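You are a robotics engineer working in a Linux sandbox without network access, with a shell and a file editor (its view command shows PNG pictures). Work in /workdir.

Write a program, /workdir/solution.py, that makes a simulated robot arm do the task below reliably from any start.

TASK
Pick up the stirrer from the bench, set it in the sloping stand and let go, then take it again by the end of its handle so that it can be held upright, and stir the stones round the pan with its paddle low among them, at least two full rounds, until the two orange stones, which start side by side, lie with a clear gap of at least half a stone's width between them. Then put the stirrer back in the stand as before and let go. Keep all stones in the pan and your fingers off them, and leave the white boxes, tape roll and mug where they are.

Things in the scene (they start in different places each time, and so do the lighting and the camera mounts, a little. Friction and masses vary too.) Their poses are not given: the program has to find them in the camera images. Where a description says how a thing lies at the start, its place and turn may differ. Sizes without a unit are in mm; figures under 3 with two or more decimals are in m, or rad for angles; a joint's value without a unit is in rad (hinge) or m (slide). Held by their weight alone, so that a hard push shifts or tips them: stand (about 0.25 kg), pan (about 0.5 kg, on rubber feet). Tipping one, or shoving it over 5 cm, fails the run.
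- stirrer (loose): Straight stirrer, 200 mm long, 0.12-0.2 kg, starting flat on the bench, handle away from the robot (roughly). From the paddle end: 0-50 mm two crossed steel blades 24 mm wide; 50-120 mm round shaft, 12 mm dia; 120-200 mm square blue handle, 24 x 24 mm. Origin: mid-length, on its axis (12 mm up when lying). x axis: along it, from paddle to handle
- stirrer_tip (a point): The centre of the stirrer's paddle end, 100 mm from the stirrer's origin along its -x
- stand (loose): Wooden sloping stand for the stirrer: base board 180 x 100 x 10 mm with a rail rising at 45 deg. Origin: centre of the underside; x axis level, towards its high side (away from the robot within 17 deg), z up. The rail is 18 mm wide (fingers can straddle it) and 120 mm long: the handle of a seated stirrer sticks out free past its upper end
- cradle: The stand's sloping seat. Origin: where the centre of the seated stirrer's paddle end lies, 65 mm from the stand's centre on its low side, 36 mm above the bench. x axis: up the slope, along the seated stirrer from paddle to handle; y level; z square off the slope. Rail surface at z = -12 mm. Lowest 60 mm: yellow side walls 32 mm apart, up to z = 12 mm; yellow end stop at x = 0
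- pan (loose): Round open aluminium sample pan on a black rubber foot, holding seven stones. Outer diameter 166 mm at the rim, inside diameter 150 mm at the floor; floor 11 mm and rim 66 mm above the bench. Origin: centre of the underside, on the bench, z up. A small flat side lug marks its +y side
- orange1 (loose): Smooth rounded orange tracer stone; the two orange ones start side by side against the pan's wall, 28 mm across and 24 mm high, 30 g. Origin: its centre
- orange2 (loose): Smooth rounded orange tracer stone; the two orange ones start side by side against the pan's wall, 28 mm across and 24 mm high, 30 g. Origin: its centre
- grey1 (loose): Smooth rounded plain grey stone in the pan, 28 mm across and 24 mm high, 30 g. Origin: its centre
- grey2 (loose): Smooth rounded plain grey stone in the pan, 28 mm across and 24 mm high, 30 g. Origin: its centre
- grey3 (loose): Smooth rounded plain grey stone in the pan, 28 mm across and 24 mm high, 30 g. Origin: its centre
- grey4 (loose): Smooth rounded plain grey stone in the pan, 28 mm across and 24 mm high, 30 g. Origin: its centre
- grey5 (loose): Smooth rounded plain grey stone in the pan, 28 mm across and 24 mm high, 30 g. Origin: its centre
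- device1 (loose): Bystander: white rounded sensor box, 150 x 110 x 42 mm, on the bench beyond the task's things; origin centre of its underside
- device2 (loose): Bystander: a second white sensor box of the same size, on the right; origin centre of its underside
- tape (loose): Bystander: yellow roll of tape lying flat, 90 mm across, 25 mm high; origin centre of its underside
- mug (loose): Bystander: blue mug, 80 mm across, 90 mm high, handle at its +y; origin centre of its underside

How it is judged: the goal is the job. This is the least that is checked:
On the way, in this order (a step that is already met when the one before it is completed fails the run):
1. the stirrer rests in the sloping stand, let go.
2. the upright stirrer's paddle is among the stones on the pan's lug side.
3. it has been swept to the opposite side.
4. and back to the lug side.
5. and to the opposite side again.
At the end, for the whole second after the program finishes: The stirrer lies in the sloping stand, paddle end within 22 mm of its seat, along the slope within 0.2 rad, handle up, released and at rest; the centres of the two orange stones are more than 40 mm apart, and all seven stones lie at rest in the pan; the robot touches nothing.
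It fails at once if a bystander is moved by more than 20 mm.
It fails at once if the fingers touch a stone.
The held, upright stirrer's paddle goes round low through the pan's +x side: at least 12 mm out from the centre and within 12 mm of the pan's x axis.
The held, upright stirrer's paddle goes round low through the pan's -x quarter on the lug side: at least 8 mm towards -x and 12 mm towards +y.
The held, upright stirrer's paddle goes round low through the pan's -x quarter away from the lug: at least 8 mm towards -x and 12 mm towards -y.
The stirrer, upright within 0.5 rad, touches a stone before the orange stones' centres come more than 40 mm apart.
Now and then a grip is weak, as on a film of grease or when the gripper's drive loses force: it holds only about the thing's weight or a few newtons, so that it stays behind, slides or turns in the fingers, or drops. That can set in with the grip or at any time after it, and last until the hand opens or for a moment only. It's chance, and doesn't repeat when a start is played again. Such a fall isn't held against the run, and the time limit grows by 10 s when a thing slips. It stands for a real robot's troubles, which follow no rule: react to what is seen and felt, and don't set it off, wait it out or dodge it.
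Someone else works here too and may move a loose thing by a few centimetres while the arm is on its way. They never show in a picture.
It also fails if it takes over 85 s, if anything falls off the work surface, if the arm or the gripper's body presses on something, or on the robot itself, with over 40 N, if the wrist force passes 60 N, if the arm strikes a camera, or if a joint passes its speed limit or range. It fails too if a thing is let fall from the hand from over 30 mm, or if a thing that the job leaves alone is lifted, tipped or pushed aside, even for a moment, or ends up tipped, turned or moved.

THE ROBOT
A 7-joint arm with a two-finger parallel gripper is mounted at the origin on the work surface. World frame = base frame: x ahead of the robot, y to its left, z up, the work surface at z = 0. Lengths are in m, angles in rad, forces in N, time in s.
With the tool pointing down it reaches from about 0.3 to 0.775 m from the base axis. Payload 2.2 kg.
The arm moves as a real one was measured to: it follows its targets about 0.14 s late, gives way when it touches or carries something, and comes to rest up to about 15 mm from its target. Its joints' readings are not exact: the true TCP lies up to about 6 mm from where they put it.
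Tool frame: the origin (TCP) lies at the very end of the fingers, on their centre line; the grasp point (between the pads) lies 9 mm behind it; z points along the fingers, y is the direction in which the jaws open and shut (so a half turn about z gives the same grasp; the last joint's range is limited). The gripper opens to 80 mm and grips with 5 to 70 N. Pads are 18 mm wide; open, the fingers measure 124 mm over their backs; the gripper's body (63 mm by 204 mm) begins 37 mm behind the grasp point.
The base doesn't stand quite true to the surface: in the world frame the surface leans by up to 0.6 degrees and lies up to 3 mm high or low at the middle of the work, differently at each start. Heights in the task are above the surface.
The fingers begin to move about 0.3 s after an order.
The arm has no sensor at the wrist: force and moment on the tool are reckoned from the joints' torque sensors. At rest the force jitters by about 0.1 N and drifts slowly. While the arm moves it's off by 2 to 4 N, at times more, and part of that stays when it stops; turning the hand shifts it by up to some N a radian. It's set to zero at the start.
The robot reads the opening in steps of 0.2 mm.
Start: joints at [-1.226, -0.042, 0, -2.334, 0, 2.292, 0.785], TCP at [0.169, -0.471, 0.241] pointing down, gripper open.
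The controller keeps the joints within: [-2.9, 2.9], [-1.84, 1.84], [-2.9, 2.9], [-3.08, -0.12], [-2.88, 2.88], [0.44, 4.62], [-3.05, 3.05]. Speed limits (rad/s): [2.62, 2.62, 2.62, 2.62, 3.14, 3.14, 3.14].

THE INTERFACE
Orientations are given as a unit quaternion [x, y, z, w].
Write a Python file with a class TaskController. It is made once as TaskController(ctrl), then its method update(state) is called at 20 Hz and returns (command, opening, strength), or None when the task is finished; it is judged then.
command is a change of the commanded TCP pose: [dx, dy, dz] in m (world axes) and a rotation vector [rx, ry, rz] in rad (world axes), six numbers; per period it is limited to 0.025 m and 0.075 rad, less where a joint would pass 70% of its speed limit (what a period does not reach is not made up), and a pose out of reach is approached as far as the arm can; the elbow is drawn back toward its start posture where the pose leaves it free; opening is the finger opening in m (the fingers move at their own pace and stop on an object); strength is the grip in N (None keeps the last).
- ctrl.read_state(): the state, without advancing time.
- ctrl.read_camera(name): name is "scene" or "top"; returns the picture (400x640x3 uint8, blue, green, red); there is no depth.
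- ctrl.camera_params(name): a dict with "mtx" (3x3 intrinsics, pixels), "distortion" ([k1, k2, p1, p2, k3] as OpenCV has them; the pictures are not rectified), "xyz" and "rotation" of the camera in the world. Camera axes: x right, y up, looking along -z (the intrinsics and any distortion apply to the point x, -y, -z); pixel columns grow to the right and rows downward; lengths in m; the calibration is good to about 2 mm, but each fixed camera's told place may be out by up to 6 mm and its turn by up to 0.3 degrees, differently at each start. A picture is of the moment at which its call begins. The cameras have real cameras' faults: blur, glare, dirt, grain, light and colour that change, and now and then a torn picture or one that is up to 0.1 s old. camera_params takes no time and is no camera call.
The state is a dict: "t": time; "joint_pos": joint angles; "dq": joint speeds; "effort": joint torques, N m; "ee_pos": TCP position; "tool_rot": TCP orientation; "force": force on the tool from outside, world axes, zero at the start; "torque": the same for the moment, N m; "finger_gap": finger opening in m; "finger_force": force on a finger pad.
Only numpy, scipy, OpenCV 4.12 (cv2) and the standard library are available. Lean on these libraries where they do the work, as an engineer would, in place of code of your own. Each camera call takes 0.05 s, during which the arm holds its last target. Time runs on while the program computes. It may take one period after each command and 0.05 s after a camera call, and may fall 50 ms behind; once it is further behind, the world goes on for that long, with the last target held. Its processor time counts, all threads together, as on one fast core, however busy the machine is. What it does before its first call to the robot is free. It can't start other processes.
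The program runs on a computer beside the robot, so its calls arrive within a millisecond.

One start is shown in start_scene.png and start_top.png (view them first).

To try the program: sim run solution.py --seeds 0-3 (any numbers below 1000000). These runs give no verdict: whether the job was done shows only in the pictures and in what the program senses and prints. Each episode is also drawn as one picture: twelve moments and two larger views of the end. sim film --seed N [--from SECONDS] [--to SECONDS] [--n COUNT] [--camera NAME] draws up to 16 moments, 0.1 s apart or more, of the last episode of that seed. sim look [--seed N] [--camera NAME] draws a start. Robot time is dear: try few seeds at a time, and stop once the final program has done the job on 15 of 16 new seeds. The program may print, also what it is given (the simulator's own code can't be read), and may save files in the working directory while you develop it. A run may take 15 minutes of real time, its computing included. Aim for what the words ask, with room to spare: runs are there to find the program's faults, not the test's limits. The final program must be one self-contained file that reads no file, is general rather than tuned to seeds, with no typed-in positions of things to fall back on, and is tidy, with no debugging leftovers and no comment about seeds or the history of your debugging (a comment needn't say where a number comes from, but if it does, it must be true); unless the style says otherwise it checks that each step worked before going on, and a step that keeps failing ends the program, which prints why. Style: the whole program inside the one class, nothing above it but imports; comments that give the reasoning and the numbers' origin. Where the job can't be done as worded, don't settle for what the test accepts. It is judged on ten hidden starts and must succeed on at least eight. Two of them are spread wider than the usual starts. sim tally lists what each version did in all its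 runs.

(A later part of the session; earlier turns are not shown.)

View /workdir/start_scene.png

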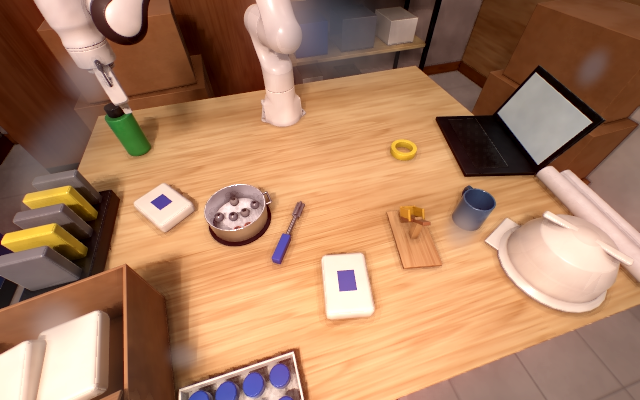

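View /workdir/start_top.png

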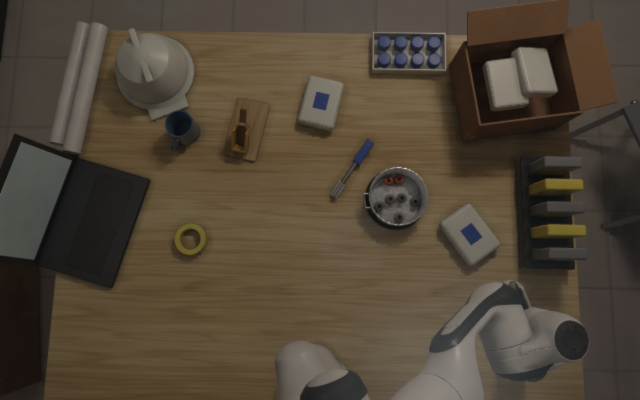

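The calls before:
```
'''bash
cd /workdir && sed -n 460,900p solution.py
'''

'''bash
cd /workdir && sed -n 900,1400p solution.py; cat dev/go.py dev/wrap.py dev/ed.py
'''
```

```text
        # Go in where there is no stone, nor a grey one on the way to the gap.
        spots = self._grid((-0.04, 0.041), (-0.04, 0.041), 0, 0.002).reshape(-1, 3)[:, :2]
        spots = spots[np.linalg.norm(spots, axis=1) < 0.04]
        ways = np.linspace(spots, self.PARTING[0][0] * self._unit(orange.mean(0)), 8)
        free = KDTree(np.r_[orange, grey]).query(spots)[0].clip(0, 0.03)
        free += 0.3 * KDTree(grey).query(ways)[0].min(0).clip(0, 0.026)
        entry = spots[np.argmax(free - 0.05 * np.linalg.norm(ways[-1] - spots, axis=1))]
        radius, angle = np.linalg.norm(entry), np.arctan2(entry[1], entry[0])
        yield from self._dip(radius, angle)

        at_wall = np.linalg.norm(orange, axis=1).min() > 0.047
        if at_wall and np.linalg.norm(orange[0] - orange[1]) < 0.06:
            way = np.array(self.PARTING) + [0, gap]
            yield from self._sweep(way, 0.055)
            radius, angle = way[-1]
        else:  # another round moves those that are away from the wall
            self.rounds = min(self.rounds, self.ROUNDS - 1)
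        while self.rounds < self.ROUNDS:
            # Check at a different place each time, or a paddle that trails would look right.
            angles = angle + np.linspace(0, 1.5 * np.pi, 32)[1:]
            radii = np.interp(angles, [angle, angle + 0.4], [radius, self.STIR_RADIUS])
            sound = yield from self._sweep(np.c_[radii, angles], 0.1)
            self.rounds = self.rounds + 0.75 if sound else max(self.rounds - 0.75, 0)
            radius, angle = radii[-1], angles[-1]
        # Back off first, so that no stone is pinched and lifted along.
        yield from self._move(self._in_pan(radius - 0.005, angle - 0.1, self.STIR_HEIGHT),
                              self._in_pan(radius - 0.005, angle - 0.1, 0.03), speed=0.08, ease=2)

    def _dip(self, radius, angle):
        """Bring the paddle down to the pan's floor, whose height is found by touch."""
        yield from self._travel(self._in_pan(radius, angle, 0.075))
        for _ in range(3):
            yield from self._settle(0.002)
            slips = self.hold.slips
            self.pan_drift = self._see_hold(0.01)
            if not self._has_moved(self.pan) and self.hold.slips == slips:
                break
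            if not 0.45 < self.hold.angle < 1.7:
                raise self.Setback("the stirrer has turned too far in the fingers")
            yield from self._move(self._in_pan(radius, angle, 0.075))
        yield from self._move(self._in_pan(radius, angle, 0.034), speed=0.12, ease=3)
        for _ in range(3):
            floor = self._in_pan(radius, angle, 0)[2]
            height = yield from self._feel_down(self._target()[2] - floor + 0.018, speed=0.03)
            if height is None:  # the stirrer has slid up in a weak grip instead
                yield from self._regrip()
                self._see_hold(0.004, self.pan_drift)
            elif height > floor + 0.012:  # on a stone: wipe off it towards the middle
                radius -= 0.012
                yield from self._move(self._in_pan(radius, angle, height - floor), speed=0.04, ease=2)
            else:
                # The scene camera alone can't tell distance, so the error lies along its ray.
                ray = self.scene.eye - self._hand()[0]
                self.pan_drift -= (height - floor) * ray / ray[2] * [0.7, 0.7, 1]
                if self.hold.slips or self._grip_is_weak():
                    yield from self._regrip()
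                yield from self._move(self._in_pan(radius, angle, self.STIR_HEIGHT), speed=0.04, ease=1)
                return
        raise self.Setback("the paddle did not come down on the pan's floor")

    def _sweep(self, way, speed):
        """Stir along rows of (radius, angle). Returns whether the grip stayed sound;
        if not, the stirrer has been stood on the floor and gripped afresh."""
        weak = yield from self._move(*[self._in_pan(*at, self.STIR_HEIGHT) for at in way],
                                     speed=speed, ease=2, until=self._grip_is_weak)
        yield from self._settle(0.002, 0.5)
        self._see_hold(0.006, self.pan_drift)
        self._has_moved(self.pan)
        if self.state["finger_gap"] < 0.0225:
            raise self.Setback("the handle is held only by an edge")
        if not weak and not self.hold.slips:
            return True
        tip, axes = self._stirrer_now()
        if axes[2, 0] < np.cos(0.4):
            raise self.Setback("the stirrer has turned too far in the fingers")
        x, y = (tip + self.pan_drift - self.pan.pose)[:2]
        at = min(np.hypot(x, y), 0.045) - 0.003, np.arctan2(y, x) - 0.15  # back off the stones
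        yield from self._move(self._in_pan(*at, 0), speed=0.05, ease=2, until=self._pushed_up())
        yield from self._settle(0.0015, 0.4)
        yield from self._regrip()
        yield from self._move(self._in_pan(*at, self.STIR_HEIGHT), speed=0.04, ease=1)
        return False

    # ------------------------------------------------------------------ the arm

    def _kinematics(self, joints):
        """Grasp point, hand axes, Jacobian and the links' frames."""
        frame, frames = np.eye(4), []
        for (a, d, s), ct, st in zip(self.LINKS, np.cos(joints), np.sin(joints)):
            c = 1 - abs(s)
            frame = frame @ np.array([[ct, -st, 0, a], [st * c, ct * c, -s, -d * s],
                                      [st * s, ct * s, c, d * c], [0, 0, 0, 1]])
            frames.append(frame[:3])
        frames = np.array(frames)
        spins, places = frames[:, :, 2], frames[:, :, 3]
        point = places[6] + (self.TOOL_LENGTH - self.PAD_DEPTH) * spins[6]
        r = np.sqrt(0.5)  # the gripper sits at 45 degrees on the flange
        hand = frame[:3, :3] @ [[r, -r, 0], [-r, -r, 0], [0, 0, -1]]
        return point, hand, np.c_[np.cross(spins, point - places), spins].T, frames

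    def _solve(self, pose, joints, rounds):
        """Damped inverse kinematics: joints, the error left and the Jacobian."""
        axes = self._turn("ZXY", pose[3:])
        for _ in range(rounds):
            point, hand, jacobian, _ = self._kinematics(joints)
            error = np.r_[pose[:3] - point, cv2.Rodrigues(axes @ hand.T)[0].ravel()]
            if np.abs(error).max() < 0.001:
                break
            change = self._joint_change(jacobian, error)
            joints = joints + change / max(1, np.abs(change).max() / 0.4)
        return joints, np.abs(error).max(), jacobian

    @staticmethod
    def _joint_change(jacobian, change):
        return jacobian.T @ np.linalg.solve(jacobian @ jacobian.T + 1e-4 * np.eye(6), change)

    def _ease(self, pose, elbow=-0.85):
        """How far a pose is from a singularity (about 0.2 at best). It is 0 if out of
        reach with the elbow bent at least as given; the elbow is straight at -0.47."""
        bearing = np.arctan2(pose[1], pose[0])
        start = np.array([bearing, 0.2, 0, -2.1, 0, 2.3, np.pi / 4 + bearing - pose[3]])
        joints, error, jacobian = self._solve(pose, start, 12)
        room = np.minimum(joints - self.JOINT_RANGE[:, 0], self.JOINT_RANGE[:, 1] - joints).min()
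        if error > 0.003 or room < 0.1 or joints[3] > elbow:
            return 0.0
        return np.linalg.svd(jacobian, compute_uv=False)[-1]

    def _hand(self):
        """The grasp point and the hand's axes, as the cameras would see them."""
        axes = Rotation.from_quat(self.state["tool_rot"]).as_matrix() * [1, -1, -1]
        return self.state["ee_pos"] + self.PAD_DEPTH * axes[:, 2] + self.offset, axes

    @staticmethod
    def _pose(point, axes):
        """A hand pose, with its yaw taken within the last joint's range."""
        yaw, roll, pitch = Rotation.from_matrix(axes).as_euler("ZXY")
        middle = np.arctan2(point[1], point[0]) + np.pi / 4
        return np.r_[point, middle + (yaw - middle + np.pi) % (2 * np.pi) - np.pi, roll, pitch]

    def _carrying(self, tip, axes, hold=None):
        """The hand pose that puts the held stirrer in the given pose."""
        hold = hold or self.hold
        return self._pose(tip + axes @ hold.point, axes @ self._turn("y", hold.angle))

    @staticmethod
    def _shifted(pose, x=0.0, y=0.0, z=0.0):
        return pose + [x, y, z, 0, 0, 0]

    def _target(self):
        return self._shifted(self.targets[-1], *self.offset)

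    def _between(self, start, end):
        """The shift and the rotation vector from one hand pose to another."""
        turns = Rotation.from_euler("ZXY", [start[3:], end[3:]])
        return np.r_[end[:3] - start[:3], (turns[1] * turns[0].inv()).as_rotvec()]

    def _lag_error(self):
        """How far the hand is from where it should be, allowing for the arm's lag."""
        due = self._shifted(np.mean(list(self.targets)[:4], 0), *self.offset)
        return self._between(self._pose(*self._hand()), due)

    def _step(self, pose, steer=True):
        """One period. Left alone the arm sticks up to 15 mm off its target, so the
        command leads the target by enough to overcome friction and load. With
        steer off, errors are not fought, and the hand yields to what it touches."""
        pose = self._shifted(pose, *-self.offset)
        advance = self._between(self.targets[-1], pose)
        limit = np.repeat([0.012, 0.04], 3)  # so that a blocked hand presses gently
        error = np.clip(self._lag_error(), -limit, limit) * steer
        self.targets.append(pose)

        _, hand, jacobian, _ = self._kinematics(self.state["joint_pos"] + 0.15 * self.state["dq"])
        flange = jacobian.copy()
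        flange[:3] += np.cross(jacobian[3:].T, (self.TOOL_LENGTH - self.PAD_DEPTH) * hand[:, 2]).T
        stiffness = np.diag(self.JOINT_SPRING) + flange.T * self.FLANGE_SPRING @ flange
        # The joint speeds wanted: the move, closing the error, and the elbow's own drift.
        wanted = self.state["dq"] + self._joint_change(
            jacobian, advance / self.PERIOD + 6 * error - jacobian @ self.state["dq"])
        torque = 0.9 * self.JOINT_FRICTION * np.tanh(wanted / 0.02)
        torque += self.WEIGHT * jacobian[2] * (self.hold is not None)
        # The faster the arm goes, the more of the error is only misjudged lag.
        pace = np.linalg.norm(advance * [1, 1, 1, 0.3, 0.3, 0.3]) / self.PERIOD
        self.steady_lead += 0.05 * error / (1 + (pace / 0.07) ** 2)
        feedback = 1.2 * error + 2 * (error - self.error) * steer + self.steady_lead
        lead, self.error = jacobian @ np.linalg.solve(stiffness, torque) + feedback, error

        # What exceeds the limits of a period would be lost, so keep it for the next.
        command = advance + lead - self.lead
        joint_load = np.abs(self._joint_change(jacobian, command) / self.JOINT_SPEED).max()
        command /= max(1, np.linalg.norm(command[:3]) / 0.024, np.linalg.norm(command[3:]) / 0.072,
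                       joint_load / (0.6 * self.PERIOD))
        self.lead += command - advance
        command[:3] -= np.cross(command[3:], self.PAD_DEPTH * hand[:, 2])  # grasp point to TCP

        force = np.linalg.norm(self.state["force"])
        yield command, self.opening, self.strength
        if np.linalg.norm(self.state["force"]) > max(22, force + 1):  # 40 N is the limit
            raise self.Setback("the hand ran into something")
        if self.hold and self.state["finger_gap"] < 0.008:  # thinner than any part of it
            self.hold = self.stirrer = None
            raise self.Setback("the stirrer slipped out of the fingers")

    def _wait(self, seconds):
        for _ in range(round(seconds / self.PERIOD)):
            yield from self._step(self._target(), steer=False)

    def _halt(self, pose):
        """Drop what is left of a move, and stay at the pose."""
        yield from self._step(pose, steer=False)
        self.targets.extend([self.targets[-1]] * self.targets.maxlen)

    def _settle(self, tolerance=0.001, seconds=0.7):
        """Wait until the hand is at its target and still, as a picture may be 0.1 s old."""
        calm = 0
        for _ in range(round(seconds / self.PERIOD)):
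            yield from self._step(self._target())
            error = self._between(self._pose(*self._hand()), self._target())
            calm = calm + 1 if np.linalg.norm(error * [1, 1, 1, 0.1, 0.1, 0.1]) < tolerance else 0
            if calm == 2:
                return

    def _move(self, *poses, speed=0.36, ease=5, until=None):
        """Go through the poses, rounding the corners over 2 * ease periods.
        Returns True if until() ended the move early."""
        knots = np.array([self._target(), *poses])
        legs = np.diff(knots, axis=0)
        times = np.maximum(np.linalg.norm(legs[:, :3], axis=1) / speed,
                           np.linalg.norm(legs[:, 3:], axis=1) / 0.9)  # rad/s
        times = np.r_[0, np.cumsum(times + 1e-6)] / self.PERIOD
        if times[-1] < 0.01:
            return False
        ticks = np.arange(1 - ease, times[-1] + ease).clip(0, times[-1])
        path = make_interp_spline(times, knots, 1)(ticks)
        for _ in range(2):
            path = uniform_filter1d(path, ease, axis=0, mode="nearest")
        at, end = 0.0, len(path) - 1
        path = make_interp_spline(np.arange(len(path)), path, 1)
        while at < end:
            # What would take a joint past 70% of its speed is lost, so keep to 45%.
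            jacobian = self._solve(self.targets[-1], self.state["joint_pos"], 3)[2]
            change = self._joint_change(jacobian, self._between(path(at), path(min(at + 1, end))))
            load = np.abs(change / self.JOINT_SPEED).max() / self.PERIOD
            at = min(at + 1 / max(1, load / 0.45), end)
            yield from self._step(path(at))
            if until and until():
                return True
        return False

    def _feel_down(self, depth, speed=0.025, force=3.5):
        """Go down until something pushes back. Returns the hand's height there, or None."""
        pushes = [self.state["force"][2]]

        def touched():
            # The reading wanders as the arm moves, so compare it with a moment ago.
            pushes.append(self.state["force"][2])
            return pushes[-1] - np.median(pushes[-16:-1]) > force

        goal = self._shifted(self._target(), z=-depth)
        if not (yield from self._move(goal, speed=speed, ease=1, until=touched)):
            return None
        height = self._hand()[0][2]
        yield from self._halt(self._shifted(self._target(), z=height - self._target()[2]))
        return height

    def _raised(self, pose):
        """The pose, lifted until the hand and the stirrer clear everything."""
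        lowest = pose[2] - self.PAD_DEPTH
        if self.hold:
            axes = self._turn("ZXY", pose[3:] - [0, 0, self.hold.angle])
            lowest = min(lowest, pose[2] - axes[2] @ self.hold.point)
        return self._shifted(pose, z=max(0, self.SAFE_HEIGHT - lowest))

    def _travel(self, pose):
        yield from self._move(self._raised(self._target()), self._raised(pose), pose)

    def _fingers(self, opening):
        """Order an opening and wait until the fingers have started and stopped."""
        self.opening = opening
        yield from self._wait(0.4)
        for _ in range(12):
            gap = self.state["finger_gap"]
            yield from self._wait(0.1)
            if abs(self.state["finger_gap"] - gap) < 0.0005:
                return

    # ------------------------------------------------------------------ shapes
    # A solid is a box (centre, axes, half sizes). Solids tell what hides what
    # and what the hand may hit; edges are what is matched to the pictures.

    @staticmethod
    def _unit(v):
        return v / (np.sqrt(np.einsum("...i,...i", v, v))[..., None] + 1e-9)

    @staticmethod
    def _turn(axes, angles):
        return Rotation.from_euler(axes, angles).as_matrix()

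    @staticmethod
    def _box(xs, ys, zs):
        """A solid from its extents in mm."""
        span = np.sort([xs, ys, zs]) / 1000
        return span.mean(1), np.eye(3), np.ptp(span, axis=1) / 2

    @staticmethod
    def _placed(solids, origin, axes):
        return [(origin + axes @ c, axes @ a, h) for c, a, h in solids]

    def _box_edges(self, solids):
        """Rows of (point, direction) along the edges of solids."""
        rows = []
        for (centre, axes, half), i in product(solids, range(3)):
            count = round(2 * half[i] / self.EDGE_STEP)
            for n, a, b in product(range(count), (-1, 1), (-1, 1)):
                at = np.roll([(2 * n + 1) / count - 1, a, b], i)
                rows.append([centre + axes @ (at * half), axes[:, i]])
        return np.array(rows)

    def _ring_edge(self, radius, z):
        angle = np.arange(0, 2 * np.pi, self.EDGE_STEP / radius)
        c, s = np.cos(angle), np.sin(angle)
        return np.stack([np.c_[radius * c, radius * s, 0 * c + z], np.c_[-s, c, 0 * c]], 1)

    def _build_things(self):
        """Sizes are the task's; those it omits were measured in the pictures."""
        def thing(name, solids, edges, turns):
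            edges = np.concatenate(edges)
            edges = edges[edges[:, 0, 2] > 0.003]  # edges on the bench drown in shadow
            return SimpleNamespace(name=name, solids=solids, edges=edges, turns=turns,
                                   pose=None, strength={})

        yellow = [self._box((-5, 60), (16 * s, 21 * s), (-12, 12)) for s in (-1, 1)]
        yellow.append(self._box((-5, 0), (-16, 16), (-12, 12)))
        rail = [self._box((-5, 60), (-21, 21), (-20, -12)),
                self._box((60, 120), (-9, 9), (-20, -12))]
        solids = self._placed(yellow + rail, self.SEAT, self._turn("y", -self.SLOPE))
        solids.append(self._box((-90, 90), (-50, 50), (0, 10)))
        solids.append(self._box((-10, 10), (-9, 9), (10, 72)))  # the post
        self.stand = thing("stand", solids, [self._box_edges(solids)], True)

        stave = [self._box((78, 81), (-11, 11), (0, 65))]
        solids = [self._placed(stave, np.zeros(3), self._turn("z", a))[0]
                  for a in np.arange(24) * np.pi / 12]
        rings = [(0.083, self.PAN_RIM), (0.075, self.PAN_FLOOR), (0.089, 0.004)]  # rim, floor, rubber foot
        self.pan = thing("pan", solids, [self._ring_edge(*r) for r in rings], False)

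        solids = [self._box((-72, 72), (-52, 52), (0, 40))]  # less the rounding
        label = [self._box((-25, 25), (-20, 20), (42, 42))]
        edges = [self._box_edges(solids + label)]
        self.boxes = [thing("white box", solids, edges, True) for _ in range(2)]

        solids = [self._box((-33, 33), (-33, 33), (0, 88))]
        edges = [self._ring_edge(0.040, 0.090), self._ring_edge(0.039, 0.004)]
        self.mug = thing("mug", solids, edges, False)
        self.things = [self.stand, self.pan, *self.boxes, self.mug]

    def _frame(self, pose):
        """Origin and axes of a pose (x, y, heading) on the bench."""
        return np.r_[pose[:2], 0], self._turn("z", pose[2])

    def _cradle(self):
        origin, axes = self._frame(self.stand.pose)
        return origin + axes @ self.SEAT, axes @ self._turn("y", -self.SLOPE)

    def _bench_solids(self, but=None):
        return [s for t in self.things if t is not but and t.pose is not None
                for s in self._placed(t.solids, *self._frame(t.pose))]

    def _hand_solids(self, gap):
        """Body, wrist and tapering fingers, about the grasp point in the hand's axes."""
        inner = gap * 500
        solids = [self._box((-32, 32), (-102, 102), (37, 110)),
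                  self._box((-44, 44), (-44, 44), (110, 290))]
        for s in (-1, 1):
            solids.append(self._box((-9, 9), (s * inner, s * (inner + 13)), (-9, 12)))
            solids.append(self._box((-11, 11), (s * inner, s * (inner + 22)), (12, 37)))
        return solids

    def _arm_solids(self):
        """The hand, and rough boxes round the column, upper arm, forearm and wrist."""
        solids = self._placed(self._hand_solids(self.state["finger_gap"]), *self._hand())
        frames = self._kinematics(self.state["joint_pos"])[3]
        for link, *extents in ((0, (-70, 70), (-120, 120), (-333, 70)),
                               (2, (-60, 140), (-100, 100), (-330, 60)),
                               (4, (-55, 55), (-55, 55), (-390, -160)),
                               (4, (-38, 38), (30, 120), (-200, 45)),
                               (5, (-45, 90), (-45, 45), (-45, 45))):
            solids += self._placed([self._box(*extents)], frames[link, :, 3], frames[link, :, :3])
        return solids

    @staticmethod
    def _in_solid_axes(points, solids):
        centre, axes, half = (np.array(part) for part in zip(*solids))
        return (points - centre[:, None]) @ axes, half[:, None]

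    def _visible(self, cam, points, solids):
        """Whether the ray from each point to the camera misses all solids."""
        start, half = self._in_solid_axes(points + 0.002 * self._unit(cam.eye - points), solids)
        ray = self._in_solid_axes(cam.eye, solids)[0] - start + 1e-12
        a, b = (-half - start) / ray, (half - start) / ray
        enter, leave = np.minimum(a, b).max(2), np.maximum(a, b).min(2)
        return ~(leave > np.maximum(enter, 0)).any(0)

    def _distance(self, points, solids):
        """Signed distance of each point from the nearest solid."""
        local, half = self._in_solid_axes(points, solids)
        out = np.abs(local) - half
        return (np.linalg.norm(np.maximum(out, 0), axis=2) + np.minimum(out.max(2), 0)).min(0)

    # ------------------------------------------------------------------ pictures

    def _camera(self, name):
        params = self.ctrl.camera_params(name)
        mtx = np.array(params["mtx"], float)
        axes = Rotation.from_quat(params["rotation"]).as_matrix() @ np.diag([1, -1, -1])
        maps = cv2.initUndistortRectifyMap(mtx, np.array(params["distortion"], float), None,
                                           mtx, (640, 400), cv2.CV_16SC2)
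        return SimpleNamespace(name=name, mtx=mtx, axes=axes, maps=maps,
                               eye=np.array(params["xyz"], float))

    @staticmethod
    def _project(cam, points):
        image = (points - cam.eye) @ (cam.axes @ cam.mtx.T)
        return image[..., :2] / image[..., 2:]

    def _sample(self, cam, image, points):
        """The image's values where the points (rows x columns x 3) appear."""
        return cv2.remap(image, self._project(cam, points).astype(np.float32), None,
                         cv2.INTER_LINEAR, borderMode=cv2.BORDER_REPLICATE)

    @staticmethod
    def _grid(xs, ys, z, step):
        x, y = np.meshgrid(np.arange(*xs, step), np.arange(*ys, step), indexing="ij")
        return np.dstack([x, y, np.full_like(x, z)])

    def _look(self, count=1, cams=None):
        """Take new pictures. Colours are taken relative to the bench's, which
        cancels exposure, flicker and colour cast; the median drops torn frames."""
        bench = self._grid(*self.WORK_AREA, 0, 0.03)
        for cam in cams or self.cams:
            frames = []
            for _ in range(count):
```

```text
            for _ in range(count):
                raw = cv2.remap(self.ctrl.read_camera(cam.name), *cam.maps, cv2.INTER_LINEAR)
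                wood = np.median(self._sample(cam, raw, bench), axis=(0, 1)) + 1
                frames.append(cv2.transform(raw.astype(np.float32), self.OPPONENT / wood))
            image = frames[0]
            if count == 3:
                low, high = cv2.min(*frames[:2]), cv2.max(*frames[:2])
                image = cv2.max(low, cv2.min(high, frames[2]))
            image = cv2.GaussianBlur(image, (3, 3), 0.5)
            light = image[..., 0] / np.float32(self.OPPONENT[0].sum())
            cam.colour = cv2.divide(image, cv2.merge([light + 0.15] * 3))
            cam.fine = cv2.divide(image, cv2.merge([cv2.blur(light, (21, 21)) + 0.15] * 3))
            cam.coarse = cv2.GaussianBlur(cam.fine, (7, 7), 1.3)
        self.state = self.ctrl.read_state()

    def _contrast(self, cam, points, along, coarse):
        """Colour step across edge pieces, and how much of their length is seen."""
        ray = cam.eye - points
        across = np.cross(along, self._unit(ray))
        length = np.sqrt(np.einsum("...i,...i", across, across)) + 1e-9
        pixel = -ray.reshape(-1, 3)[0] @ cam.axes[:, 2] / cam.mtx[0, 0]
        image, reach = (cam.coarse, 1.6) if coarse else (cam.fine, 0.75)
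        across *= (reach * pixel / length)[..., None]
        return (self._sample(cam, image, points + across)
                - self._sample(cam, image, points - across)), length

    def _edge_strength(self, step):
        """Saturates, so that many faint edges outvote one glint or shadow."""
        size = np.sqrt(np.einsum("...i,...i", step, step))
        return size / (size + self.CLEAR_STEP)

    @staticmethod
    def _search(score, guess, spread, population=40, rounds=20):
        """The best parameters within guess +- spread, and their score.
        score takes one row per candidate; a spread of 0 fixes a parameter."""
        guess, spread = np.array(guess, float), np.array(spread, float)
        scale = np.diag(spread)[spread > 0]
        start = np.random.default_rng(0).uniform(-1, 1, (population, len(scale)))
        start[0] = 0
        if population > 40:  # a wide search breeds only from its best starts
            start = start[np.argsort(-score(guess + start @ scale))[:40]]
        best = differential_evolution(
            lambda x: -score(guess + x.T @ scale), [(-1, 1)] * len(scale), init=start,
            maxiter=rounds, tol=0, mutation=(0.3, 0.7), recombination=0.9, polish=False,
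            vectorized=True, updating="deferred", rng=0)
        return guess + best.x @ scale, -best.fun

    @staticmethod
    def _peaks(values, grid, count, apart):
        """The highest values' places, at least `apart` from each other."""
        values, found = values.copy(), []
        for _ in range(count):
            index = np.unravel_index(values.argmax(), values.shape)
            found.append((grid[index], values[index]))
            values[np.linalg.norm(grid - grid[index], axis=2) < apart] = -np.inf
        return found

    @staticmethod
    def _blobs(values, size):
        """Difference of Gaussians: spots about 3 * size cells across stand out."""
        return cv2.GaussianBlur(values, (0, 0), size) - cv2.GaussianBlur(values, (0, 0), 2.5 * size)

    # ------------------------------------------------------------------ finding things

    def _edges_in_view(self, thing, pose, cams):
        origin, axes = self._frame(pose)
        solids = (self._arm_solids() + self._bench_solids(but=thing)
                  + self._placed(thing.solids, origin, axes))
        if self.stirrer is not None:
            solids += self._placed([self._box((0, 200), (-13, 13), (-13, 13))], *self._stirrer_now())
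        return [(cam, self._visible(cam, origin + thing.edges[:, 0] @ axes.T, solids))
                for cam in cams]

    def _strengths(self, cam, edges, poses, coarse=False):
        axes = self._turn("z", poses[:, 2:]).transpose(0, 2, 1)
        points = edges[:, 0] @ axes + (poses * [1, 1, 0])[:, None]
        return self._edge_strength(self._contrast(cam, points, edges[:, 1] @ axes, coarse)[0])

    def _fit(self, thing, guess, shift, turn, cams, population=40):
        """The pose near the guess where the thing's edges match best, the match
        (0..1), and by how much that beats the match 8 mm away, which is next to
        nothing in clutter. A wide search begins on blurred pictures."""
        def match(poses):
            return np.hstack([self._strengths(*view, poses, coarse) for view in views]).mean(1)

        stages = [(False, 1, (0.004, 0.004, 0.08 * thing.turns), 24)]
        if shift > 0.004:
            stages.insert(0, (True, 3, (shift, shift, turn * thing.turns), population))
        for coarse, stride, spread, size in stages:
            views = [(cam, thing.edges[seen][::stride])
                     for cam, seen in self._edges_in_view(thing, guess, cams) if seen.sum() > 20]
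            if not views:
                return np.array(guess), 0.0, 0.0
            guess, best = self._search(match, guess, spread, size, 12)
        around = guess + self._turn("z", np.c_[0:8] * np.pi / 4) @ [0.008, 0, 0]
        return guess, best, best - np.sort(match(around))[-3:].mean()

    def _accept(self, thing, pose):
        thing.pose = pose
        for cam, seen in self._edges_in_view(thing, pose, self.cams):
            thing.strength[cam.name] = self._strengths(cam, thing.edges, pose[None])[0] * seen

    def _has_moved(self, thing):
        """Check that a thing is still in its place, and find it again if not."""
        now = before = 1e-6
        for cam, seen in self._edges_in_view(thing, thing.pose, self.cams):
            clear = seen & (thing.strength[cam.name] > 0.4)
            now += self._strengths(cam, thing.edges, thing.pose[None])[0, clear].sum()
            before += thing.strength[cam.name][clear].sum()
        if now > 0.85 * before:
            return False
        pose, match, _ = self._fit(thing, thing.pose, 0.004, 0, self.cams)
        far_pose, far_match, sharpness = self._fit(thing, thing.pose, 0.06, 0.35, self.cams, 900)
        if far_match > 1.05 * match and sharpness > self.SHARP:
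            pose = far_pose
        moved = np.linalg.norm((pose - thing.pose) * [1, 1, 0.06]) > 0.0025
        if moved:
            self._accept(thing, pose)
        return moved

    def _survey(self):
        """Find everything. Colour in the top picture suggests places; edges decide."""
        self._look(3)
        step = 0.004

        def plan_view(z):
            grid = self._grid(*self.WORK_AREA, z, step)
            return grid, *cv2.split(self._sample(self.top, self.top.colour, grid))

        def find(thing, hints, grid, tries, shift, turn, population):
            for other in self.things:
                if other.pose is not None:
                    hints[np.linalg.norm(grid[..., :2] - other.pose[:2], axis=2) < 0.115] = -1
            fits = [self._fit(thing, [x, y, 0], shift, turn, [self.top], population)
                    for (x, y, _), _ in self._peaks(hints, grid, tries, 0.05)]
            merits = [sharpness + self._fit(thing, pose, 0.02, 0.04, [self.scene], 60)[2]
                      for pose, _, sharpness in fits]
            if max(merits) / 2 > self.SHARP:
                thing.pose = fits[np.argmax(merits)][0]
            elif thing is self.stand or thing is self.pan:
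                raise RuntimeError(f"the {thing.name} is not to be seen")

        def disc(radius):
            return (np.hypot(*np.mgrid[-25:26, -25:26]) < radius / step).astype(np.uint8)

        def band(values, inner, outer):
            kernel = disc(outer) - disc(inner)
            return cv2.filter2D(values, -1, kernel / kernel.sum())

        # The pan and the mug are discs that are bluer than the wood around them.
        for thing, z, radius in ((self.pan, self.PAN_RIM, 0.083), (self.mug, 0.09, 0.04)):
            grid, light, blue, _ = plan_view(z)
            blue = blue.clip(0, 0.25)
            hints = band(blue, radius - 0.016, radius) - band(blue, radius, radius + 0.016)
            find(thing, hints, grid, 2, 0.016, 0, 30)

        # A box has a blue label and no wood within 40 mm of it.
        grid, light, blue, _ = plan_view(0.042)
        hints = np.minimum(self._blobs(blue, 4), cv2.erode(cv2.blur(blue, (3, 3)), disc(0.04)))
        for box in self.boxes:
            find(box, hints, grid, 1, 0.016, np.pi / 2, 300)

        # The cradle, 40 mm short of the stand's centre, is yellow. In poor light it
        # still has strong edges across the bench's grain, and nothing blue near it.
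        grid, light, blue, red = plan_view(0.06)
        yellow = self._blobs((-blue - 0.6 * red).clip(0), 3)
        edges = sum(np.abs(cv2.Sobel(plane, -1, 1, 0)) / 8 for plane in (4 * light, blue, red))
        edges *= cv2.dilate(cv2.blur(blue, (3, 3)), disc(0.016)) < 0.15
        grid = grid + [0.04, 0, 0]
        in_reach = np.linalg.norm(grid[..., :2], axis=2) < 0.775
        find(self.stand, (yellow + cv2.GaussianBlur(edges, (0, 0), 4)) * in_reach, grid,
             7, 0.03, 0.5, 600)
        self.things = [thing for thing in self.things if thing.pose is not None]

        self._align_cameras()
        for thing in self.things:
            self._accept(thing, self._fit(thing, thing.pose, 0.004, 0, self.cams)[0])

    def _align_cameras(self):
        """Nudge both cameras, within their stated errors, until they agree on where
        things stand. All places are then in this frame, whose z = 0 is the bench."""
        things = [thing for thing in self.things if thing is not self.mug]
        places = [[t.pose for t in things],
                  [self._fit(t, t.pose, 0.02, 0.04, [self.scene], 100)[0] for t in things]]
        height = 0.035  # about the mean height of the matched edges
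        rays = [np.array(p) * [1, 1, 0] + [0, 0, height] - cam.eye
                for p, cam in zip(places, self.cams)]
        noise = np.array([[0.002 if t.name == "white box" else 0.0005] for t in things])
        typical = np.tile([0.003] * 3 + [0.0026] * 3, 2)  # half of 6 mm and 0.3 degrees

        def sightings(errors):
            for cam, ray, error in zip(self.cams, rays, (errors * typical).reshape(2, 6)):
                eye, ray = cam.eye + error[:3], Rotation.from_rotvec(error[3:]).apply(ray)
                yield (eye + ray * (height - eye[2]) / ray[:, 2:])[:, :2]

        errors = least_squares(lambda e: np.r_[(np.subtract(*sightings(e)) / noise).ravel(), e],
                               np.zeros(12), loss="soft_l1", ftol=1e-4).x
        for thing, place in zip(things, next(sightings(errors))):
            thing.pose[:2] = place
        for cam, error in zip(self.cams, (errors * typical).reshape(2, 6)):
            cam.eye = cam.eye + error[:3]
            cam.axes = Rotation.from_rotvec(error[3:]).as_matrix() @ cam.axes

    # ------------------------------------------------------------------ seeing the stirrer

    def _outline(self, cam, tips, axes):
        """Points and directions along the stirrer's silhouette for many poses,
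        and which of them belong to the handle."""
        view = np.einsum("ki,kij->kj", cam.eye - tips, axes) - [self.HANDLE_MIDDLE, 0, 0]
        x, y, z = np.eye(3)
        side = self._unit(np.cross(x, view))
        corner = 0.011 * np.sign(side)  # the handle's edges are rounded
        blade = 0.012 * np.sign(side) * (np.abs(side) > np.sqrt(0.5))
        parts = []  # (points, direction, a vector out of the silhouette, is handle)
        for s in (-1, 1):
            for edge, first, last, handle in ((corner, 0.124, 0.2, True),
                                              (0.006 * side, 0.06, 0.11, False),
                                              (blade, 0.005, 0.05, False)):
                stations = np.arange(first, last, 0.008)[:, None] * x
                parts.append((s * edge[:, None] + stations, x, s * side, handle))
            for face, run in ((y, z), (z, y)):
                out = -s * np.sign(view @ face * view[:, 0])[:, None] * face
                stations = (self.HANDLE_MIDDLE + 0.04 * s) * x + np.c_[[-0.008, 0, 0.008]] * run
                parts.append((0.012 * out[:, None] + stations, run, out + s * x, True))
                blade_ends = np.c_[[0, 0, 0.05]] * x + np.c_[[0.005, 0.01, 0.009]] * s * run
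                parts.append((np.broadcast_to(blade_ends, (len(tips), 3, 3)), run, out - x, False))
        points, along, handles = [], [], []
        for at, run, out, handle in parts:
            sense = np.sign(np.einsum("ki,ki->k", np.cross(run, view), out))
            points.append(at)
            along.append(np.broadcast_to(sense[:, None, None] * run, at.shape))
            handles += [handle] * at.shape[1]
        to_world = axes.transpose(0, 2, 1)
        return (np.hstack(points) @ to_world + tips[:, None], np.hstack(along) @ to_world,
                np.array(handles))

    def _fit_stirrer(self, poses, guess, spread, coarse=False, population=40, pull=0.0):
        """Fit the parameters of poses(). Returns them, the match (0..1) and the
        number of outline points in view. pull draws them towards the guess."""
        solids = self._arm_solids() + self._bench_solids()
        guess = np.array(guess, float)
        # A coarse search spans too many poses to say what is hidden.
        seen = [coarse or self._visible(cam, self._outline(cam, *poses(guess[None]))[0][0], solids)
                for cam in self.cams]

        def evidence(rows):
            total, count, pose = 0, 0, poses(rows)
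            for cam, visible in zip(self.cams, seen):
                points, along, handle = self._outline(cam, *pose)
                step, length = self._contrast(cam, points, along, coarse)
                # The handle is bluer or darker than any background; steel may be anything.
                bluer = self._edge_strength(step / 2) * np.tanh(step @ [1, -1, 0] / self.CLEAR_STEP)
                weight = length * visible * np.where(handle, 1, 0.5)
                total += (weight * np.where(handle, bluer, self._edge_strength(step))).sum(1)
                count += weight.sum(1)
            return total, count

        def score(rows):
            total, count = evidence(rows)
            stray = (rows - guess) / np.maximum(spread, 1e-9)
            return total - 0.2 * count - pull * (stray ** 2).sum(1)  # chance matches about 0.2

        best = self._search(score, guess, spread, population, 6 + 3 * np.count_nonzero(spread))[0]
        total, count = evidence(best[None])
        return best, total[0] / max(count[0], 1), count[0]

    def _free_poses(self, rows):
        """Rows are the handle's middle, heading, slope and roll."""
        axes = self._turn("ZYX", rows[:, 3:] * [1, -1, 1])
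        return rows[:, :3] - self.HANDLE_MIDDLE * axes[:, :, 0], axes

    def _free_row(self, tip, axes):
        angles = Rotation.from_matrix(axes).as_euler("ZYX") * [1, -1, 1]
        return np.r_[tip + self.HANDLE_MIDDLE * axes[:, 0], angles]

    def _fit_free(self, guess, spread, population):
        """A coarse and then a fine fit of the stirrer outside the hand."""
        row = self._fit_stirrer(self._free_poses, guess, spread, True, population)[0]
        fine = np.array([0.005, 0.005, 0.005, 0.08, 0.08, 0.3]) * (np.array(spread) > 0)
        row, match, count = self._fit_stirrer(self._free_poses, row, fine)
        tips, axes = self._free_poses(row[None])
        return SimpleNamespace(pose=(tips[0], axes[0]), match=match, count=count,
                               score=(match - 0.2) * count)

    def _find_stirrer(self, anyhow):
        """Search the bench for the stirrer lying flat, or lying anyhow."""
        grid = self._grid(*self.WORK_AREA, 0.012, 0.006)
        layers = np.array([grid + [0, 0, z] for z in np.arange(0, 0.19 if anyhow else 0.01, 0.01)])

        def blueness(cam):
            spots = self._blobs(np.maximum(cam.colour[..., 1] - 0.25, 0), 5).clip(0)
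            for thing in self.things[2:]:  # the boxes' labels and the mug are blue too
                place = np.r_[thing.pose[:2], 0.05]
                radius = 0.048 * cam.mtx[0, 0] / ((place - cam.eye) @ cam.axes[:, 2])
                cv2.circle(spots, self._project(cam, place).round().astype(int), round(radius), 0, -1)
            return np.array([self._sample(cam, spots, layer) for layer in layers])

        def flat(hints):
            return [self._fit_free([*at, 0, 0, 0], (0.02, 0.02, 0, np.pi, 0, 0), 400)
                    for at, _ in self._peaks(hints[0], grid, 2, 0.07)]

        top, scene = blueness(self.top), blueness(self.scene)
        fits = flat(top)
        if max(fit.match for fit in fits) < 0.5:  # the arm may hide it from above
            fits += flat(scene)
        best = max(fits, key=lambda fit: fit.score)
        for at, _ in self._peaks(np.vstack(top * scene), np.vstack(layers), 2 * anyhow, 0.03):
            fit = self._fit_free([*at, 0, 0.5, 0], (0.014, 0.014, 0.014, np.pi, 1.05, 0.6), 1500)
            if fit.score > 1.08 * best.score:  # more freedom always fits a little better
                best = fit
        if best.match < self.FOUND or best.count < self.IN_VIEW:
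            raise self.Setback("the stirrer is not to be seen")
        self.stirrer = best.pose

    def _stirrer_now(self):
        if self.hold is None:
            return self.stirrer
        point, hand = self._hand()
        axes = hand @ self._turn("y", -self.hold.angle)
        return point - axes @ self.hold.point, axes

    def _see_hold(self, doubt, drift=(0, 0, 0), calibrate=False):
        """Look at the held stirrer, and note in self.hold if it has slipped. Returns
        how far from its reported place the hand is seen, which should be within
        doubt of drift. With calibrate, that is taken into self.offset."""
        self._look()
        point, hand = self._hand()
        hold, first = self.hold, calibrate and not self.calibrated

        def grips(rows):
            # Until the first calibration, the hand was as far off when it closed.
            return hold.point + (first * rows[:, :3] @ hold.axes + rows[:, 3:6]) * [1, 0, 1]

        def poses(rows):
            """Rows are the hand's shift, the shift of the grip, and the swing about it."""
            axes = hand @ self._turn("y", -hold.angle - rows[:, 6:])
            return point + rows[:, :3] - np.einsum("kij,kj->ki", axes, grips(rows)), axes

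        row, match, count = self._fit_stirrer(poses, [*drift, 0, 0, 0, 0],
                                              [doubt] * 3 + [0, 0, 0, 0.05], pull=1.5)
        # It may have slid outwards, or swung about the pads as far as hanging down.
        axes = self._stirrer_now()[1]
        swing = np.arctan2(axes[2, 2], axes[2, 0]) / 2
        far = self._fit_stirrer(poses, [*drift, 0.01, 0, 0, swing],
                                [0, 0, 0, 0.04, 0, 0.01, abs(swing) + 0.7], True, 500)[0]
        far, far_match, far_count = self._fit_stirrer(
            poses, far, [0.004] * 3 + [0.008, 0, 0.005, 0.1], pull=0.3)
        if far_match > match + 0.04 and (far_match - 0.2) * far_count > (match - 0.2) * count + 0.5:
            row, match, count = far, far_match, far_count
        if count < self.IN_VIEW or match < self.FOUND:
            return np.array(drift, float)  # nothing learnt, but the finger gap shows it is there
        hold.slips += int(abs(row[6]) > 0.1 or abs(row[3]) > 0.008)
        hold.point, hold.angle = grips(row[None])[0], hold.angle + row[6]
        self.offset += calibrate * row[:3]
        self.calibrated |= calibrate
        return row[:3]

    def _is_seated(self):
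        """Well within the 22 mm and 0.2 rad that are allowed."""
        (tip, axes), (seat, cradle) = self.stirrer, self._cradle()
        return np.linalg.norm(tip - seat) < 0.015 and axes[:, 0] @ cradle[:, 0] > np.cos(0.15)

    def _see_stones(self):
        """Orange and grey stones' places from the pan's centre. The orange ones
        are None unless both are clearly seen."""
        grid = self._grid((-0.08, 0.081), (-0.08, 0.081), self.PAN_FLOOR + 0.016, 0.002)
        points = grid + np.r_[self.pan.pose[:2], 0]
        light, _, red = cv2.split(self._sample(self.top, self.top.colour, points))
        inside = np.linalg.norm(grid[..., :2], axis=2) < 0.065
        if self._visible(self.top, points[inside][::7], self._arm_solids()).mean() < 0.95:
            return None, None
        red = cv2.GaussianBlur(red - np.median(red[inside]), (0, 0), 3.5) * inside
        (first, most), (second, less) = self._peaks(red, grid[..., :2], 2, 0.025)
        dark = self._blobs(-light, 3) * inside * (red < 0.3 * most)
        grey = np.array([at for at, _ in self._peaks(dark, grid[..., :2], 5, 0.025)])
        return np.array([first, second]) if less > max(0.4 * most, 0.06) else None, grey
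from common import *
import subprocess,sys,re,os
extra='';T='trial.py'
if len(sys.argv)>3:
    T='trial_fault%s.py'%sys.argv[1];extra='''    KIND,WHERE,NTH=%s
    n=0;on=0
    def inject(s,r,w):
        if w.startswith(s.WHERE.lstrip('2')) and s.stirred==(s.WHERE[0]=='2'):
            s.n+=1
            if s.n==s.NTH: s.on=1;s.p('INJECT',s.KIND,w)
        if s.on and s.KIND=='weak':
            if r[1]>.03: s.on=0
            return r[0],r[1],5
        if s.on:
            s.on=(s.on+1)%%12
            return r[0],.03,r[2]
        return r
'''%sys.argv[3]
open('/workdir/dev/'+T,'w').write(open('/workdir/solution.py').read()+open('/workdir/dev/wrap.py').read()+extra)
o=subprocess.run(['sim','run','dev/'+T,'--seeds',sys.argv[1]],cwd='/workdir',capture_output=True,text=True);o=o.stdout+o.stderr
f='/workdir/dev/runs/ids.json';ids=json.load(open(f)) if os.path.exists(f) else {}
for l in o.splitlines():
    m=re.match(r'seed (\d+):',l)
    if m: seed=m[1]
    m=re.search(r'ID (\d+)',l)
    if m:
        ids=json.load(open(f));ids[seed]=m[1];json.dump(ids,open(f,'w'))
        for e in log(seed):
            for t in e[4]:
                if sys.argv[2]=='v' or 'INJ' in t: print('      ',t.replace("'",''))
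    elif 'printed' not in l: print(l.replace('(forces smoothed over 0.04 s; joint_speed as a share of its limit)',''))

import pickle, time, sys, traceback
np.set_printoptions(precision=3,suppress=True,linewidth=200)
Base=TaskController
class Rec:
    def __init__(s,c,o): s.c=c; s.o=o
    def camera_params(s,n): return s.c.camera_params(n)
    def read_state(s): return s.c.read_state()
    def read_camera(s,n):
        im=s.c.read_camera(n); s.o.raw[n]=im; return im
class TaskController(Base):
    def __init__(s,c):
        s.raw={};s.log=[];s.looks=[];s.txt=[]
        Base.__init__(s,Rec(c,s))
        s.id='%05d'%(abs(c.camera_params('top')['xyz'][0])*1e8%1e5)
    def p(s,*a): s.txt.append('%.1f '%s.state['t']+' '.join(str(x) for x in a))
    def where(s):
        g=s.job;n=[]
        while g is not None and hasattr(g,'gi_code'): n.append(g.gi_code.co_name[1:]); g=g.gi_yieldfrom
        return '/'.join(n[1:-1])
    def save(s): pickle.dump(dict(log=s.log,txt=s.txt),open('/workdir/dev/runs/%s.pkl'%s.id,'wb'))
    def snap(s,tag):
        d=dict(tag=tag,st=s.state,raw=dict(s.raw),cams=[(k.eye,k.axes) for k in s.cams],poses=[(t.name,t.pose,dict(t.strength)) for t in s.things],stirrer=s._stirrer_now(),offset=s.offset.copy(),hold=s.hold and dict(vars(s.hold)),params={n:s.ctrl.camera_params(n) for n in('top','scene')})
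        pickle.dump(d,open('/workdir/dev/runs/%s.looks'%s.id,'ab' if s.looks else 'wb'));s.looks.append(1)
    def inject(s,r,w): return r
    def update(s,st):
        if not s.log: print('ID',s.id); s.f=open('/workdir/dev/runs/%s.log'%s.id,'wb')
        try: r=Base.update(s,st)
        except Exception: print(traceback.format_exc()); r=None
        w=s.where();r=r and s.inject(r,w)
        if r is None: s.p('END'); s._look(); [Base._has_moved(s,t) for t in s.things]; s._see_stones(); print('END',s.txt[-1],'| moved',[round(1e3*np.linalg.norm((t.pose-p)[:2])) for t,p in zip(s.things,s.p0)],'|',getattr(s,'last',''))
        s.log=[1];pickle.dump((st,s.targets[-1],r,w,s.txt,s._stirrer_now()),s.f);s.f.flush();s.txt=[]
        return r
    def _see_hold(s,*a,**k):
        try: r=Base._see_hold(s,*a,**k)
        finally: s.snap('hold')
        s.p('hold drift',(r*1e3).round(1),'slips',s.hold.slips,'pt',(s.hold.point*1e3).round(1),'ang %.3f'%s.hold.angle,'fits',s.fits,'off',(s.offset*1e3).round(1));return r
    def _look(s,*a,**k): s.fits=[]; return Base._look(s,*a,**k)
    def _fit_stirrer(s,*a,**k):
        r=Base._fit_stirrer(s,*a,**k);s.fits.append('%.2f/%d'%r[1:3]);return r
    def _has_moved(s,t):
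        o=t.pose.copy();r=Base._has_moved(s,t)
        if r: s.p('MOVED',t.name,((t.pose-o)*[1e3,1e3,57]).round(1));s.snap('moved')
        return r
    def _plan_grasp(s,*a,**k):
        s.snap('plan');g=Base._plan_grasp(s,*a,**k);s.p('grasp',g.pose,g.hold.point[0],'ang %.2f'%g.hold.angle,g.opening,'cost %.1f'%g.cost,s.fits);return g
    def _feel_down(s,*a,**k):
        r=yield from Base._feel_down(s,*a,**k);s.p('felt',r and round(r,4),s.hold and s._stirrer_now()[0]);return r
    def _is_seated(s):
        r=Base._is_seated(s);(t,a),(o,c)=s.stirrer,s._cradle()
        s.p('seated',r,((t-o)@c*1e3).round(1),Rotation.from_matrix(c.T@a).as_rotvec(),s.fits);s.last=s.txt[-1][:70];return r
    def _see_stones(s,*a):
        r=Base._see_stones(s,*a);s.snap('stones');s.p('orange',None if r[0] is None else ((r[0]*1e3).round().tolist(),round(1e3*np.linalg.norm(r[0][0]-r[0][1]))));return r
    def _regrip(s):
        s.p('INJ regrip',s.where());yield from Base._regrip(s);s.p('INJ regripped',s.state['finger_force'],s.state['finger_gap'])
    def _survey(s):
        Base._survey(s);s.p0=[t.pose.copy() for t in s.things]
P='/workdir/solution.py'
def rep(a,b):
    s=open(P).read(); assert s.count(a)==1,(s.count(a),a); open(P,'w').write(s.replace(a,b))
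def method(name,new):
    import re
    s=open(P).read(); a=s.index('    def %s('%name)
    m=re.search(r'\n    (def |@|# ---)',s[a:]); b=a+m.start()+1 if m else len(s)
    open(P,'w').write(s[:a]+(new.strip('\n')+('\n\n' if m else '\n') if new else '')+s[b:])
```

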